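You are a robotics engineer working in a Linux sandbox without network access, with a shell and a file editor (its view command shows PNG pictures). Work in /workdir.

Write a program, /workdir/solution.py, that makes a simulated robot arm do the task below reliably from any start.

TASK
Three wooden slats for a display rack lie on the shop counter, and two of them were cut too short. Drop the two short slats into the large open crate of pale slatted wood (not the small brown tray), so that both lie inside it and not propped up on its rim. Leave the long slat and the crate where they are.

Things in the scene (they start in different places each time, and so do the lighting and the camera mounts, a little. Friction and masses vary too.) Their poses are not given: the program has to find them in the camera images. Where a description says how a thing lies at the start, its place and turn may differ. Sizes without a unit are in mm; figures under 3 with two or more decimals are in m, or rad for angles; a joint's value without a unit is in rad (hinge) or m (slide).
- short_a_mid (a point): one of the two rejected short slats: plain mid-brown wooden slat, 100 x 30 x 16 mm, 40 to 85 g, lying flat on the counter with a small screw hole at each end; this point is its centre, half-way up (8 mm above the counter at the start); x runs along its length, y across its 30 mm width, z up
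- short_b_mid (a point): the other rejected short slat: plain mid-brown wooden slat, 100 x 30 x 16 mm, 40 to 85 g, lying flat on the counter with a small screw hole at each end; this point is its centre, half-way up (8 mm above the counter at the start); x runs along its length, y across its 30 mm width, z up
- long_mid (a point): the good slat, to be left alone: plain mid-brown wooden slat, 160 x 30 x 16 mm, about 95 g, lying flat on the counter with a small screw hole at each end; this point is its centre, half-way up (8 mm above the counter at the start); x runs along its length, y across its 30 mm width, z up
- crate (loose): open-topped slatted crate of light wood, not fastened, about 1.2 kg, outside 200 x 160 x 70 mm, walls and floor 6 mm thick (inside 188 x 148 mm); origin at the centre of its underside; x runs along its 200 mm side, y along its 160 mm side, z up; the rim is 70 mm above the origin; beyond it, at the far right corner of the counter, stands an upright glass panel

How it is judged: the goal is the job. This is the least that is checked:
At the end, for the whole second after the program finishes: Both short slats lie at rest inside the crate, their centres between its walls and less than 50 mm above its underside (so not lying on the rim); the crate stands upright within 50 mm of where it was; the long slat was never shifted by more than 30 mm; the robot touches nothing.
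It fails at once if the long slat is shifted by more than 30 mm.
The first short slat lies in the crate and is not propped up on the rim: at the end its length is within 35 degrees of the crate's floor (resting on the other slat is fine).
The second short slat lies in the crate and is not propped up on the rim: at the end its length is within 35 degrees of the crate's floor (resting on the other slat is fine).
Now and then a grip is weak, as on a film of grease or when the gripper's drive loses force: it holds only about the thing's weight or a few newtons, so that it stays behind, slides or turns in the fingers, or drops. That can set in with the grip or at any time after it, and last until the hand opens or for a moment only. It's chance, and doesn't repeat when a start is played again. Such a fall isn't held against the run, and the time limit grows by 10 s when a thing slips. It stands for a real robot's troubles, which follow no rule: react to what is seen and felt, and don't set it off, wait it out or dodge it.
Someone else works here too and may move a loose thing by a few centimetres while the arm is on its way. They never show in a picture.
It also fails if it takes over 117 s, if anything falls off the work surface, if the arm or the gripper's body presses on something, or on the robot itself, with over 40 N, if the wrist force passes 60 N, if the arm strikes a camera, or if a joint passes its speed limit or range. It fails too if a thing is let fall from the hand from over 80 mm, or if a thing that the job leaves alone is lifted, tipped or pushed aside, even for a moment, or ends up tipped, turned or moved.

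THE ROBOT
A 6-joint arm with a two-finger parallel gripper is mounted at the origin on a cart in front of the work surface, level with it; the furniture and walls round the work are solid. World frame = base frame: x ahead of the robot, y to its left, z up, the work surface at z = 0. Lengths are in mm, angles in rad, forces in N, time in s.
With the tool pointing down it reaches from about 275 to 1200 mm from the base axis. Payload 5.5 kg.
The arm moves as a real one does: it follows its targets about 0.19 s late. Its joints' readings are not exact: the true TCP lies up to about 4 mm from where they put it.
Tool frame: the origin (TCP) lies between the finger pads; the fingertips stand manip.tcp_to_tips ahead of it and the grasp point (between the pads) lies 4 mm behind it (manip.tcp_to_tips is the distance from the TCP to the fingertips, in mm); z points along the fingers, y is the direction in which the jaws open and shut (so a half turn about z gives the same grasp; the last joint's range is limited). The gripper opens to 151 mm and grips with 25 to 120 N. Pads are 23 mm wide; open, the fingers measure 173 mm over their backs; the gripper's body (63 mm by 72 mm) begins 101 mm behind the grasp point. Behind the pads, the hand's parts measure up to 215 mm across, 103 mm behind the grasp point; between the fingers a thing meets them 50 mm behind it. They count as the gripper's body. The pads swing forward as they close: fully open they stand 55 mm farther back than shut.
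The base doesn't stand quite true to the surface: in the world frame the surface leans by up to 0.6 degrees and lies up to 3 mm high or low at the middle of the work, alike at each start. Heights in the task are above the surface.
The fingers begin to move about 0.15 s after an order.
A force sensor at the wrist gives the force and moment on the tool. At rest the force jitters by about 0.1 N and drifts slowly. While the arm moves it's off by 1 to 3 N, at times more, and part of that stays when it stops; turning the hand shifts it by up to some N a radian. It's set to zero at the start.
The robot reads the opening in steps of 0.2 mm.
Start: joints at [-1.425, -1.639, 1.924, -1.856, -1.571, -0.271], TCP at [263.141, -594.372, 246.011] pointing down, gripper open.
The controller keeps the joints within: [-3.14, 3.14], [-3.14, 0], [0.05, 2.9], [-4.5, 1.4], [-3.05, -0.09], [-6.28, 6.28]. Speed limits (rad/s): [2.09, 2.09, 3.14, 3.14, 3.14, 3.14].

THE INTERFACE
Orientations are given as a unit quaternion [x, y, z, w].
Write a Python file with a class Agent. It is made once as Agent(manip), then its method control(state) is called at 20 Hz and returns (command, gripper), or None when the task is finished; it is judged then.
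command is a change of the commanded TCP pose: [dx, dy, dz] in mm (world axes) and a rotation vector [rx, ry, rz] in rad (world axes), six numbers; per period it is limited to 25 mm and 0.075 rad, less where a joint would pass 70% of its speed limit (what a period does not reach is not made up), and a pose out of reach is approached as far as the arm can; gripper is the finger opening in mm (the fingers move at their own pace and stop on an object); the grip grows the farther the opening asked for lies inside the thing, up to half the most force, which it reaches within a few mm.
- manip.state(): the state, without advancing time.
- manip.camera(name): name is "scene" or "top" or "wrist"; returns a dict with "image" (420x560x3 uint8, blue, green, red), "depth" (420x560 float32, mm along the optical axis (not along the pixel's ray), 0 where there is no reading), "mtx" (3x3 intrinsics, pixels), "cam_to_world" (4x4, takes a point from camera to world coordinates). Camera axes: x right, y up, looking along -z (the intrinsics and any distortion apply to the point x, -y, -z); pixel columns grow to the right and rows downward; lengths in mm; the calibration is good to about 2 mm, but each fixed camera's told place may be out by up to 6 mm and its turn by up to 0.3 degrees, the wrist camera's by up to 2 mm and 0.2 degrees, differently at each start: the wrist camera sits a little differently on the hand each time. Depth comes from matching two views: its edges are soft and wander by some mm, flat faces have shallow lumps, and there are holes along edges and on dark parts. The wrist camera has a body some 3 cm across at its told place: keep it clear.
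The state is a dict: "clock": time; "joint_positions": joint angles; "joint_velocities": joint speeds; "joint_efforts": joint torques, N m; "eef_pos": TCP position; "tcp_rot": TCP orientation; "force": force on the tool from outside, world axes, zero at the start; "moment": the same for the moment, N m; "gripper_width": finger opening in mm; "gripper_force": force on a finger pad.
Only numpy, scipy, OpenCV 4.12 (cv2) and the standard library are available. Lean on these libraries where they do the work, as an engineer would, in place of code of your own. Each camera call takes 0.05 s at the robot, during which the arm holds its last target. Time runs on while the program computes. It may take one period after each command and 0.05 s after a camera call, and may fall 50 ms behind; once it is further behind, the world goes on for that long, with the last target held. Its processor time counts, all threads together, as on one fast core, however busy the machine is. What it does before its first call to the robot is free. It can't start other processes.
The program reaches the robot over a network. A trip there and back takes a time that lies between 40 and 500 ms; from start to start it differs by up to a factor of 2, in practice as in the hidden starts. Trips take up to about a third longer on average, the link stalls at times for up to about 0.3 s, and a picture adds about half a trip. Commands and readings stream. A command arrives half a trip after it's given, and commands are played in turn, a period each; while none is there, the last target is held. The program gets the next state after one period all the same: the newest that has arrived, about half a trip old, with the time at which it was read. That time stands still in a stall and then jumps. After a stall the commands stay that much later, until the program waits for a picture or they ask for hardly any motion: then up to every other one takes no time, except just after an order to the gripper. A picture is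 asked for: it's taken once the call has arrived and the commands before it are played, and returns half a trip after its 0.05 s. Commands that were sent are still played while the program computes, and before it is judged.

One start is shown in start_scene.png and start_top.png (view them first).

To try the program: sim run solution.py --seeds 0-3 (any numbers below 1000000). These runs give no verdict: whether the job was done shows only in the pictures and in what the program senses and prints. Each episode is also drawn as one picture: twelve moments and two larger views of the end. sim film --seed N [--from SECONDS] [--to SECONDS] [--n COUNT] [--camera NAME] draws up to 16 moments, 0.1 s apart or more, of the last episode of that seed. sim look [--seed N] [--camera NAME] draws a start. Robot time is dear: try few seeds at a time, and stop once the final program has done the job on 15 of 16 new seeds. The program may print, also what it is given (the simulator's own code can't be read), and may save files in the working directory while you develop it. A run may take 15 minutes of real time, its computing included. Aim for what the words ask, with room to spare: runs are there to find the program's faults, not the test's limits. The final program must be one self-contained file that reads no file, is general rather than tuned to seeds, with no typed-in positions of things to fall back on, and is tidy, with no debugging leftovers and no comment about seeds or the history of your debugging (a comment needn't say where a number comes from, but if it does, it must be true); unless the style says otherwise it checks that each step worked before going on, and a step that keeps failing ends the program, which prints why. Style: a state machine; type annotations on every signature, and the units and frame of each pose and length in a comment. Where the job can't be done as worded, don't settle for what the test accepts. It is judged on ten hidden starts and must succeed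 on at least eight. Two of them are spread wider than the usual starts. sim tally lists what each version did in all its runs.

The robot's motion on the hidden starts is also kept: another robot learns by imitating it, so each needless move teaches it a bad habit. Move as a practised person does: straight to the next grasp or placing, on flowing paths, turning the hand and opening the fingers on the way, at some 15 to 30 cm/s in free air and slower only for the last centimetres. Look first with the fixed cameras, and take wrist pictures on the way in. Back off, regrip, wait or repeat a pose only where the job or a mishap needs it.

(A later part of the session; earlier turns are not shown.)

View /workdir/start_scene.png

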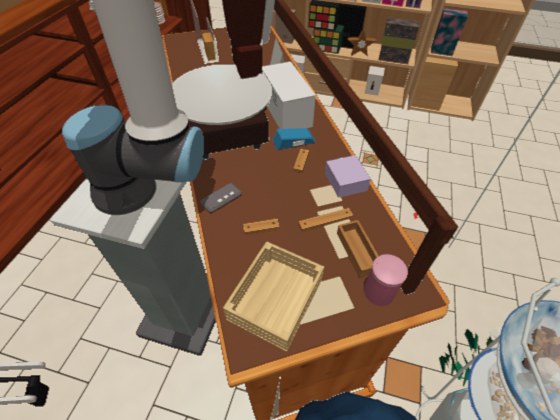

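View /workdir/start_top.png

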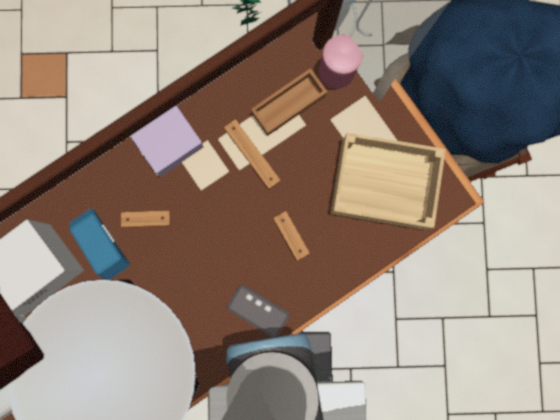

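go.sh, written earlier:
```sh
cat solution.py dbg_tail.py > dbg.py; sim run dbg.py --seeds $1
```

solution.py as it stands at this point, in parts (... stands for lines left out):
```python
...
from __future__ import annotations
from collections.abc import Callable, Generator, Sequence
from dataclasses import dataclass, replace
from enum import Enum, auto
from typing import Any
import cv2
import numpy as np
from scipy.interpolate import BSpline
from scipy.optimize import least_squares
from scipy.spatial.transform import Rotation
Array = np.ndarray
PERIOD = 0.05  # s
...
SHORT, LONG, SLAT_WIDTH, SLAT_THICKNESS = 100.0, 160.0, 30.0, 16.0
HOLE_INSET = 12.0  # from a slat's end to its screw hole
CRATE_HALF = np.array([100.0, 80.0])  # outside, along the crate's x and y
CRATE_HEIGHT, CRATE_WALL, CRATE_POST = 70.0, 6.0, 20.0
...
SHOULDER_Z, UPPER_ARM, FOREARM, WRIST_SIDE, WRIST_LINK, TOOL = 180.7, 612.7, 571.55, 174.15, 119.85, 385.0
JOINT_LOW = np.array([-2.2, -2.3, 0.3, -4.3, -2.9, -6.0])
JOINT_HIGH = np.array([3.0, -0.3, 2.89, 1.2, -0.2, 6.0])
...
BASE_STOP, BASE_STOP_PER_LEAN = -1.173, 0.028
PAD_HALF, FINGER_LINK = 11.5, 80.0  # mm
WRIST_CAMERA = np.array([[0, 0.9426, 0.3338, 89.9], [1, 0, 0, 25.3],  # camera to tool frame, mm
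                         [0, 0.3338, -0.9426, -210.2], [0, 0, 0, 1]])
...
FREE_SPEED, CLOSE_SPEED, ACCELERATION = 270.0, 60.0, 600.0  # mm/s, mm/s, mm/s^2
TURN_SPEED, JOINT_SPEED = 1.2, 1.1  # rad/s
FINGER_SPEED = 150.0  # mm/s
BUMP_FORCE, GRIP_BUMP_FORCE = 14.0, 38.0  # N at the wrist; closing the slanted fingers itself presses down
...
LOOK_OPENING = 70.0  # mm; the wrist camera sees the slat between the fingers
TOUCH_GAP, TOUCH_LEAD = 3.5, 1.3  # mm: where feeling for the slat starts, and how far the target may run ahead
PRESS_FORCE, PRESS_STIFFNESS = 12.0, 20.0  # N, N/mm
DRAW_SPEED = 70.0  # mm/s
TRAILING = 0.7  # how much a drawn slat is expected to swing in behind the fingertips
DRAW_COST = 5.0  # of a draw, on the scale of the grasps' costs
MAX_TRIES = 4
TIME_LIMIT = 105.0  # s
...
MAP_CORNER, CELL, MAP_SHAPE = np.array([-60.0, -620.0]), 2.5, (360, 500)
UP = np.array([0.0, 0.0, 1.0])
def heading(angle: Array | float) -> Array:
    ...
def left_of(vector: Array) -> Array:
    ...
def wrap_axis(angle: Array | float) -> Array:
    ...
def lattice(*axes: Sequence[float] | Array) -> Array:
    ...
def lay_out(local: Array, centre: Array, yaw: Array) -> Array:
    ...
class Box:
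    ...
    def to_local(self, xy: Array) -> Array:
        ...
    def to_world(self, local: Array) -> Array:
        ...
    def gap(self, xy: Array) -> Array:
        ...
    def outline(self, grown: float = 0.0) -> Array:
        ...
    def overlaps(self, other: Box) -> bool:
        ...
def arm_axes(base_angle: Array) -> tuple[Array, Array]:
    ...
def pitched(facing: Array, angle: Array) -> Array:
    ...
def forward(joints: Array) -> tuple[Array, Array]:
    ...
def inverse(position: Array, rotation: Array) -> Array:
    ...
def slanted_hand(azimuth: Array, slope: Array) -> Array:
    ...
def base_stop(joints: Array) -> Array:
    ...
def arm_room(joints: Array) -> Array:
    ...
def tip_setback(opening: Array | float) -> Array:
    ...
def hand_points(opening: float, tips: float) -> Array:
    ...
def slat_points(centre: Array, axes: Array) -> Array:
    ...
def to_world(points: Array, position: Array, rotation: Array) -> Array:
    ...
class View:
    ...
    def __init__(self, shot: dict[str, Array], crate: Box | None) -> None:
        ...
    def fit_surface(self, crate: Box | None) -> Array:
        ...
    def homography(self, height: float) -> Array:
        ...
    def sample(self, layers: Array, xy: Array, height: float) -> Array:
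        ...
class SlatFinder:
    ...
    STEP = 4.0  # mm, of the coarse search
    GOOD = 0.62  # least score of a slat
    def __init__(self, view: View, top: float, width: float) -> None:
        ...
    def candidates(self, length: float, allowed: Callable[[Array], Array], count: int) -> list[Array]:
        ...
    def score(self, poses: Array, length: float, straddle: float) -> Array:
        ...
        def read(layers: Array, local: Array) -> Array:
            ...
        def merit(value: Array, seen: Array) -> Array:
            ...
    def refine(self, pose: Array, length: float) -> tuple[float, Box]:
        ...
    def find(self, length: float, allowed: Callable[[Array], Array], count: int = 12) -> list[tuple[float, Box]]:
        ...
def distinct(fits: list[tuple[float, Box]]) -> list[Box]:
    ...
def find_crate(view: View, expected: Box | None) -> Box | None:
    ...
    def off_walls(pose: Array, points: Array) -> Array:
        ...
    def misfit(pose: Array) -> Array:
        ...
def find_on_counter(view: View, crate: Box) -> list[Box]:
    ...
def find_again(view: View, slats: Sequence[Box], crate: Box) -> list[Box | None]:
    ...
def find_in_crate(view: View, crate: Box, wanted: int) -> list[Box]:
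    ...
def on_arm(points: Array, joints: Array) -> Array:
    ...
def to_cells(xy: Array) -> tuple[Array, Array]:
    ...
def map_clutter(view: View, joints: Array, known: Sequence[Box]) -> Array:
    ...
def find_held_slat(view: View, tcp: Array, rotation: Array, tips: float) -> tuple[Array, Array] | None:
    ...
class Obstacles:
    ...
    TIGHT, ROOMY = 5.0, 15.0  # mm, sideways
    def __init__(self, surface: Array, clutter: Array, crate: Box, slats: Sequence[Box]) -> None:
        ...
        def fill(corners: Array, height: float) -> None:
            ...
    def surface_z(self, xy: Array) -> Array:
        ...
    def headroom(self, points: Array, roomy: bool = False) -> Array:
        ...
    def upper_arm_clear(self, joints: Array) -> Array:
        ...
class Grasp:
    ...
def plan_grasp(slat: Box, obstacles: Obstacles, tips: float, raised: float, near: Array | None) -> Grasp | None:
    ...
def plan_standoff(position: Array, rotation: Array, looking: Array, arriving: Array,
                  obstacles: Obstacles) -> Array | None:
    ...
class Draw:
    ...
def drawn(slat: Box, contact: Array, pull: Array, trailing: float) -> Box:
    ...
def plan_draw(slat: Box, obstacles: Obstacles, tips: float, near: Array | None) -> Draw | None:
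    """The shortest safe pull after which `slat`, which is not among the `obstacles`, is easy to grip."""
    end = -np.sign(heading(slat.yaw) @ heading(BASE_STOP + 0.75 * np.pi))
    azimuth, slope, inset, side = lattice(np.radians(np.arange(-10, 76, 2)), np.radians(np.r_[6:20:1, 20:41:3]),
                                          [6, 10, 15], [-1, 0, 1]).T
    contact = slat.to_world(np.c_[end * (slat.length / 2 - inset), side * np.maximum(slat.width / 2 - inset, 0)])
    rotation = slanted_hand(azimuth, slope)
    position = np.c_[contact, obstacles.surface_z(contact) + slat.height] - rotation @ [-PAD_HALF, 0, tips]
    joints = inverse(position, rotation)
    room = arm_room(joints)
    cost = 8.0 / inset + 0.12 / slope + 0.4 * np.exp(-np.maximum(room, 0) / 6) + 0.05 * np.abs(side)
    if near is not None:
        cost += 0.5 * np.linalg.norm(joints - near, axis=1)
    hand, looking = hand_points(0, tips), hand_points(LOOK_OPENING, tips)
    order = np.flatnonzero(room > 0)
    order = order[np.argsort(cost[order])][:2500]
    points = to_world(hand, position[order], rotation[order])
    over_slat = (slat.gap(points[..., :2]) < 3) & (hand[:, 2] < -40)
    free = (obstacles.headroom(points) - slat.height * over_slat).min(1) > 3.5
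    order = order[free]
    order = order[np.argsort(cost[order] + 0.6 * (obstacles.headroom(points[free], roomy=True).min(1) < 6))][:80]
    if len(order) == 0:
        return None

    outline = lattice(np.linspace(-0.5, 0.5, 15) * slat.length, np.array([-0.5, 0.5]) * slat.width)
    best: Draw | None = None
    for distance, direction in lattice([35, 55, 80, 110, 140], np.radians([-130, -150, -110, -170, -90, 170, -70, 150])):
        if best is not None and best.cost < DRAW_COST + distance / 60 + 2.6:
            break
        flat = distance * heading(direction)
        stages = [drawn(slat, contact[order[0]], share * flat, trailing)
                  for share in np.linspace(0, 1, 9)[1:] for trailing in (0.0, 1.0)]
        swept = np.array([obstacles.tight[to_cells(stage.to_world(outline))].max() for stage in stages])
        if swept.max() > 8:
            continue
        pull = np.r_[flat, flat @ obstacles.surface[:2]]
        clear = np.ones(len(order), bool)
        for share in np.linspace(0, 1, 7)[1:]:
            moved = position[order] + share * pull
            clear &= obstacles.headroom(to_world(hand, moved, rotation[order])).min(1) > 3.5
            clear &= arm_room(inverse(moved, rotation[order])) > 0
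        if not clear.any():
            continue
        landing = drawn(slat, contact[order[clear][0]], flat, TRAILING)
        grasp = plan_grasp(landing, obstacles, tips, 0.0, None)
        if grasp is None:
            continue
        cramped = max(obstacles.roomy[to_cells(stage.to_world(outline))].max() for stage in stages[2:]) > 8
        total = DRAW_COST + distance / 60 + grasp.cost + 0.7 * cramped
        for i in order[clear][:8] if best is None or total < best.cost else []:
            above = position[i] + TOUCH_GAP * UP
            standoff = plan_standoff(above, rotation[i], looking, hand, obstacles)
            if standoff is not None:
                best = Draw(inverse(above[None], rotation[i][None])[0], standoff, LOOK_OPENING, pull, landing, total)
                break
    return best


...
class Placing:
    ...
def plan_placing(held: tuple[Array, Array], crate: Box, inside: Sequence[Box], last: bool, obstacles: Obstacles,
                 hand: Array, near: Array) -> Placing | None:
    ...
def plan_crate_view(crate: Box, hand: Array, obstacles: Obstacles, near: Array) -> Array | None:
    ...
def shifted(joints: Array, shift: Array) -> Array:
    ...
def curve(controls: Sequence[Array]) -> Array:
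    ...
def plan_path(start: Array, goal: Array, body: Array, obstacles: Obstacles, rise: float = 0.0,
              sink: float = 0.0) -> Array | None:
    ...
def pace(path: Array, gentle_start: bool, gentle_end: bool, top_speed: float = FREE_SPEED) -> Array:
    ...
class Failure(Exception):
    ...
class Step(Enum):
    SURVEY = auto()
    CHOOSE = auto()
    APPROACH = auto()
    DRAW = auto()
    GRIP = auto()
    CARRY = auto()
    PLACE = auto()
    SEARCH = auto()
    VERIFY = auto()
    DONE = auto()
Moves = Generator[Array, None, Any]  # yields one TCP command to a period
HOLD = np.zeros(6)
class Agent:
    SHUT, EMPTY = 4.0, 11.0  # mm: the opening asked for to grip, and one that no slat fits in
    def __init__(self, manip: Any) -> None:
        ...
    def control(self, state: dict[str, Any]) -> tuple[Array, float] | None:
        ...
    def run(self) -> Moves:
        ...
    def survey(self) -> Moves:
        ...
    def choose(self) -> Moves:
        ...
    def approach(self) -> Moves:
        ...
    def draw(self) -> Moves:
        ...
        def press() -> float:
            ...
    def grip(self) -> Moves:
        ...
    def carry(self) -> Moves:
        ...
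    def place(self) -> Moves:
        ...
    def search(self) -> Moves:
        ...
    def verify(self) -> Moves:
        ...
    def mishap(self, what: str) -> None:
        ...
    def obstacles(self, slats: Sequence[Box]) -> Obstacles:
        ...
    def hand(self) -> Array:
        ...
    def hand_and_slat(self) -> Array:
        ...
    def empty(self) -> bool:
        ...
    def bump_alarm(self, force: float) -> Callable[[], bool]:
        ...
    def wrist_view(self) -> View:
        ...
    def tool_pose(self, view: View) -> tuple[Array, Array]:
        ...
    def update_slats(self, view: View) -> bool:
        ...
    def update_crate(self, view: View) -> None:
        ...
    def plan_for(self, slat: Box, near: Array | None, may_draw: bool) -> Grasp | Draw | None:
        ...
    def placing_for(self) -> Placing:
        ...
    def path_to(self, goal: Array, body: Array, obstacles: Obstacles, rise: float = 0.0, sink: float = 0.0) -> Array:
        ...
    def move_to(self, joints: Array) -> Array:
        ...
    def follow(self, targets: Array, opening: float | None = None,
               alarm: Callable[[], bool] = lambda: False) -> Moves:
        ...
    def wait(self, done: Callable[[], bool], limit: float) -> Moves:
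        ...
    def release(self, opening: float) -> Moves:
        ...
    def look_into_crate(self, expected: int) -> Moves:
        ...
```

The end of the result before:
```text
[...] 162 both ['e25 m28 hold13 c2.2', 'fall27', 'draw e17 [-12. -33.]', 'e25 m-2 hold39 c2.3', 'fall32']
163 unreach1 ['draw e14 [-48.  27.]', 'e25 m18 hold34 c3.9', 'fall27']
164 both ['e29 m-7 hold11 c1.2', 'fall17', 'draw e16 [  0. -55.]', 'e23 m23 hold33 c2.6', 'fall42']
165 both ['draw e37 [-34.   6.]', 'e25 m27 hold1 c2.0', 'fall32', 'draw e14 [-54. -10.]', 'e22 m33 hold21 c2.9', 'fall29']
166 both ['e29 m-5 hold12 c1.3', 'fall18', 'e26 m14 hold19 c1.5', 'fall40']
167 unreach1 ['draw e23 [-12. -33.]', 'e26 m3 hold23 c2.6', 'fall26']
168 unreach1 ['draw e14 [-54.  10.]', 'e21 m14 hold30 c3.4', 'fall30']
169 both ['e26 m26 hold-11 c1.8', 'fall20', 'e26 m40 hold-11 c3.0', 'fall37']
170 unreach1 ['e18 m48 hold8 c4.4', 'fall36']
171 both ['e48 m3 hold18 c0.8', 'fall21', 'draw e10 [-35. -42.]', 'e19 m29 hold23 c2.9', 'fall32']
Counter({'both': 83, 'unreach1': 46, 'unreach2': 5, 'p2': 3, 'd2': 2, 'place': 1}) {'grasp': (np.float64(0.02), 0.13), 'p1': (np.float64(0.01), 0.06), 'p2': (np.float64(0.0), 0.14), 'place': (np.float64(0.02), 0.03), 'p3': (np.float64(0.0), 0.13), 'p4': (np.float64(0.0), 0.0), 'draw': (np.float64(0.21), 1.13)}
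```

```bash
cd /workdir; sed -i 's/BASE_STOP + 0.75 \* np.pi/BASE_STOP + 0.62 * np.pi/' solution.py; bash go.sh 77; bash go.sh 82
```

```text
seed 77: ran (29.23 s, 1.74 s of it while the program computed)
  peaks (forces smoothed over 0.04 s; joint_speed as a share of its limit): {'wrist_N': 32.35, 'joint_speed': 0.43}
  printed:
    1.62 approach [ 263. -595.  246.] az -124 e 90 room 60 w 150.846 gf 0 [([437.0, -49.0], 36), ([536.0, 182.0], 55)] in []    
    5.83 grip [443. -50.  25.] az 36 e 42 room 33 w 60.078 gf 0 [([436.0, -55.0], 36), ([535.0, 177.0], 55)] in []  long [441.2 193.4  68.6]  cost 1.0
    6.68 carry [443. -50.  25.] az 36 e 42 room 33 w 25.854 gf 62 [([436.0, -55.0], 36), ([535.0, 177.0], 55)] in []    
    9.12 place [ 579. -181.  128.] az 20 e 32 room 21 w 25.854 gf 61 [([535.0, 177.0], 55)] in [] held [-18.  -2.   0.] [0.67 0.06 0.74] plan [-15.   0.   2.]   
    10.64 approach [ 595. -172.   77.] az 30 e 32 room 8 w 40.919999999999995 gf 0 [([535.0, 177.0], 55)] in [([585.0, -175.0], 27, 22.0)]    
    14.71 draw [507. 131.  36.] az 46 e 11 room 5 w 2.418 gf 0 [([534.0, 175.0], 54)] in [([585.0, -175.0], 27, 22.0)]  long [441.2 193.4  68.6] pull [-19. -52.   0.] cost 8.1
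    18.24 approach [488.  79.  33.] az 46 e 11 room 40 w -0.0 gf 5 [([513.0, 124.0], 58)] in [([585.0, -175.0], 27, 22.0)]    
    21.02 grip [494.  92.  22.] az 46 e 22 room 11 w 60.078 gf 0 [([515.0, 123.0], 55)] in [([585.0, -175.0], 27, 22.0)]  long [440.9 192.   68. ]  cost 2.7
    21.83 carry [494.  92.  22.] az 46 e 22 room 11 w 30.131999999999998 gf 27 [([515.0, 123.0], 55)] in [([585.0, -175.0], 27, 22.0)]    
    24.23 place [ 546. -150.  141.] az 30 e 40 room 11 w 27.528 gf 59 [] in [([585.0, -175.0], 27, 22.0)] held [ 1. -5. 36.] [ 0.38 -0.13  0.91] plan [ 4.  0. 39.]   
    26.11 verify [ 563. -130.   77.] az 20 e 32 room 22 w 36.456 gf 0 [] in [([585.0, -175.0], 27, 22.0), ([589.0, -114.0], 28, 22.0)]  long [440.9 192.   68. ]  
    Done: both short slats lie in the crate.
    data/r1673544908.pkl
seed 77 drawn, picture: /workdir/pics/film_15_77.png
1 run
seed 82: ran (39.03 s, 2.67 s of it while the program computed)
  peaks (forces smoothed over 0.04 s; joint_speed as a share of its limit): {'wrist_N': 40.07, 'joint_speed': 0.39}; upsets: ['short_a was moved 34 mm at 4.0 s']
  printed:
    1.57 approach [ 263. -595.  246.] az -134 e 90 room 60 w 150.846 gf 0 [([445.0, -4.0], 93), ([569.0, 101.0], 66)] in []    
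    7.11 draw [434. -74.  43.] az 42 e 38 room 65 w 2.976 gf 0 [([436.0, -36.0], 92), ([576.0, 99.0], 65)] in []  long [496.1 126.2  53.9] pull [-30. -17.  -0.] cost 8.2
    11.79 approach [404. -91.  37.] az 42 e 38 room 89 w 0.0 gf 5 [([415.0, -54.0], 77), ([576.0, 99.0], 65)] in []    
    14.62 grip [415. -67.  27.] az 50 e 42 room 49 w 79.97999999999999 gf 0 [([408.0, -53.0], 90), ([576.0, 99.0], 65)] in []  long [497.8 126.9  53.4]  cost 4.0
    15.41 carry [415. -67.  27.] az 50 e 42 room 49 w 42.594 gf 26 [([408.0, -53.0], 90), ([576.0, 99.0], 65)] in []    
    17.97 place [ 496. -258.  132.] az 40 e 55 room 12 w 26.970000000000002 gf 51 [([576.0, 99.0], 65)] in [] held [-9. -4. 16.] [ 0.59 -0.31  0.75] plan [-4.  0. 14.]   
    19.63 approach [ 528. -228.   56.] az 40 e 48 room 12 w 38.688 gf 0 [([576.0, 99.0], 65)] in [([529.0, -222.0], 58, 22.0)]    
    23.66 draw [552.  59.  38.] az 38 e 12 room 7 w 0.0 gf 0 [([575.0, 98.0], 65)] in [([529.0, -222.0], 58, 22.0)]  long [493.9 126.4  52.5] pull [-35. -42.   0.] cost 8.0
    28.13 approach [517.  17.  34.] az 38 e 12 room 45 w -0.0 gf 4 [([543.0, 54.0], 60)] in [([529.0, -222.0], 58, 22.0)]    
    30.86 grip [525.  22.  24.] az 42 e 23 room 14 w 60.078 gf 0 [([540.0, 56.0], 66)] in [([529.0, -222.0], 58, 22.0)]  long [493.7 125.   53. ]  cost 3.4
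    31.60 carry [525.  22.  24.] az 42 e 23 room 14 w 34.224 gf 28 [([540.0, 56.0], 66)] in [([529.0, -222.0], 58, 22.0)]    
    34.13 place [ 464. -257.  160.] az 60 e 55 room 9 w 31.433999999999997 gf 55 [] in [([528.0, -221.0], 47, 22.0)] held [ -1. -14.  33.] [ 0.35 -0.4   0.85] plan [ 4. -0. 38.]   
    35.98 verify [ 482. -219.   84.] az 30 e 55 room 18 w 41.664 gf 0 [] in [([528.0, -221.0], 47, 22.0), ([491.0, -198.0], 57, 22.0)]  long [493.7 125.   53. ]  
    Done: both short slats lie in the crate.
    data/r1704844671.pkl
seed 82 drawn, picture: /workdir/pics/film_16_82.png
1 run
```

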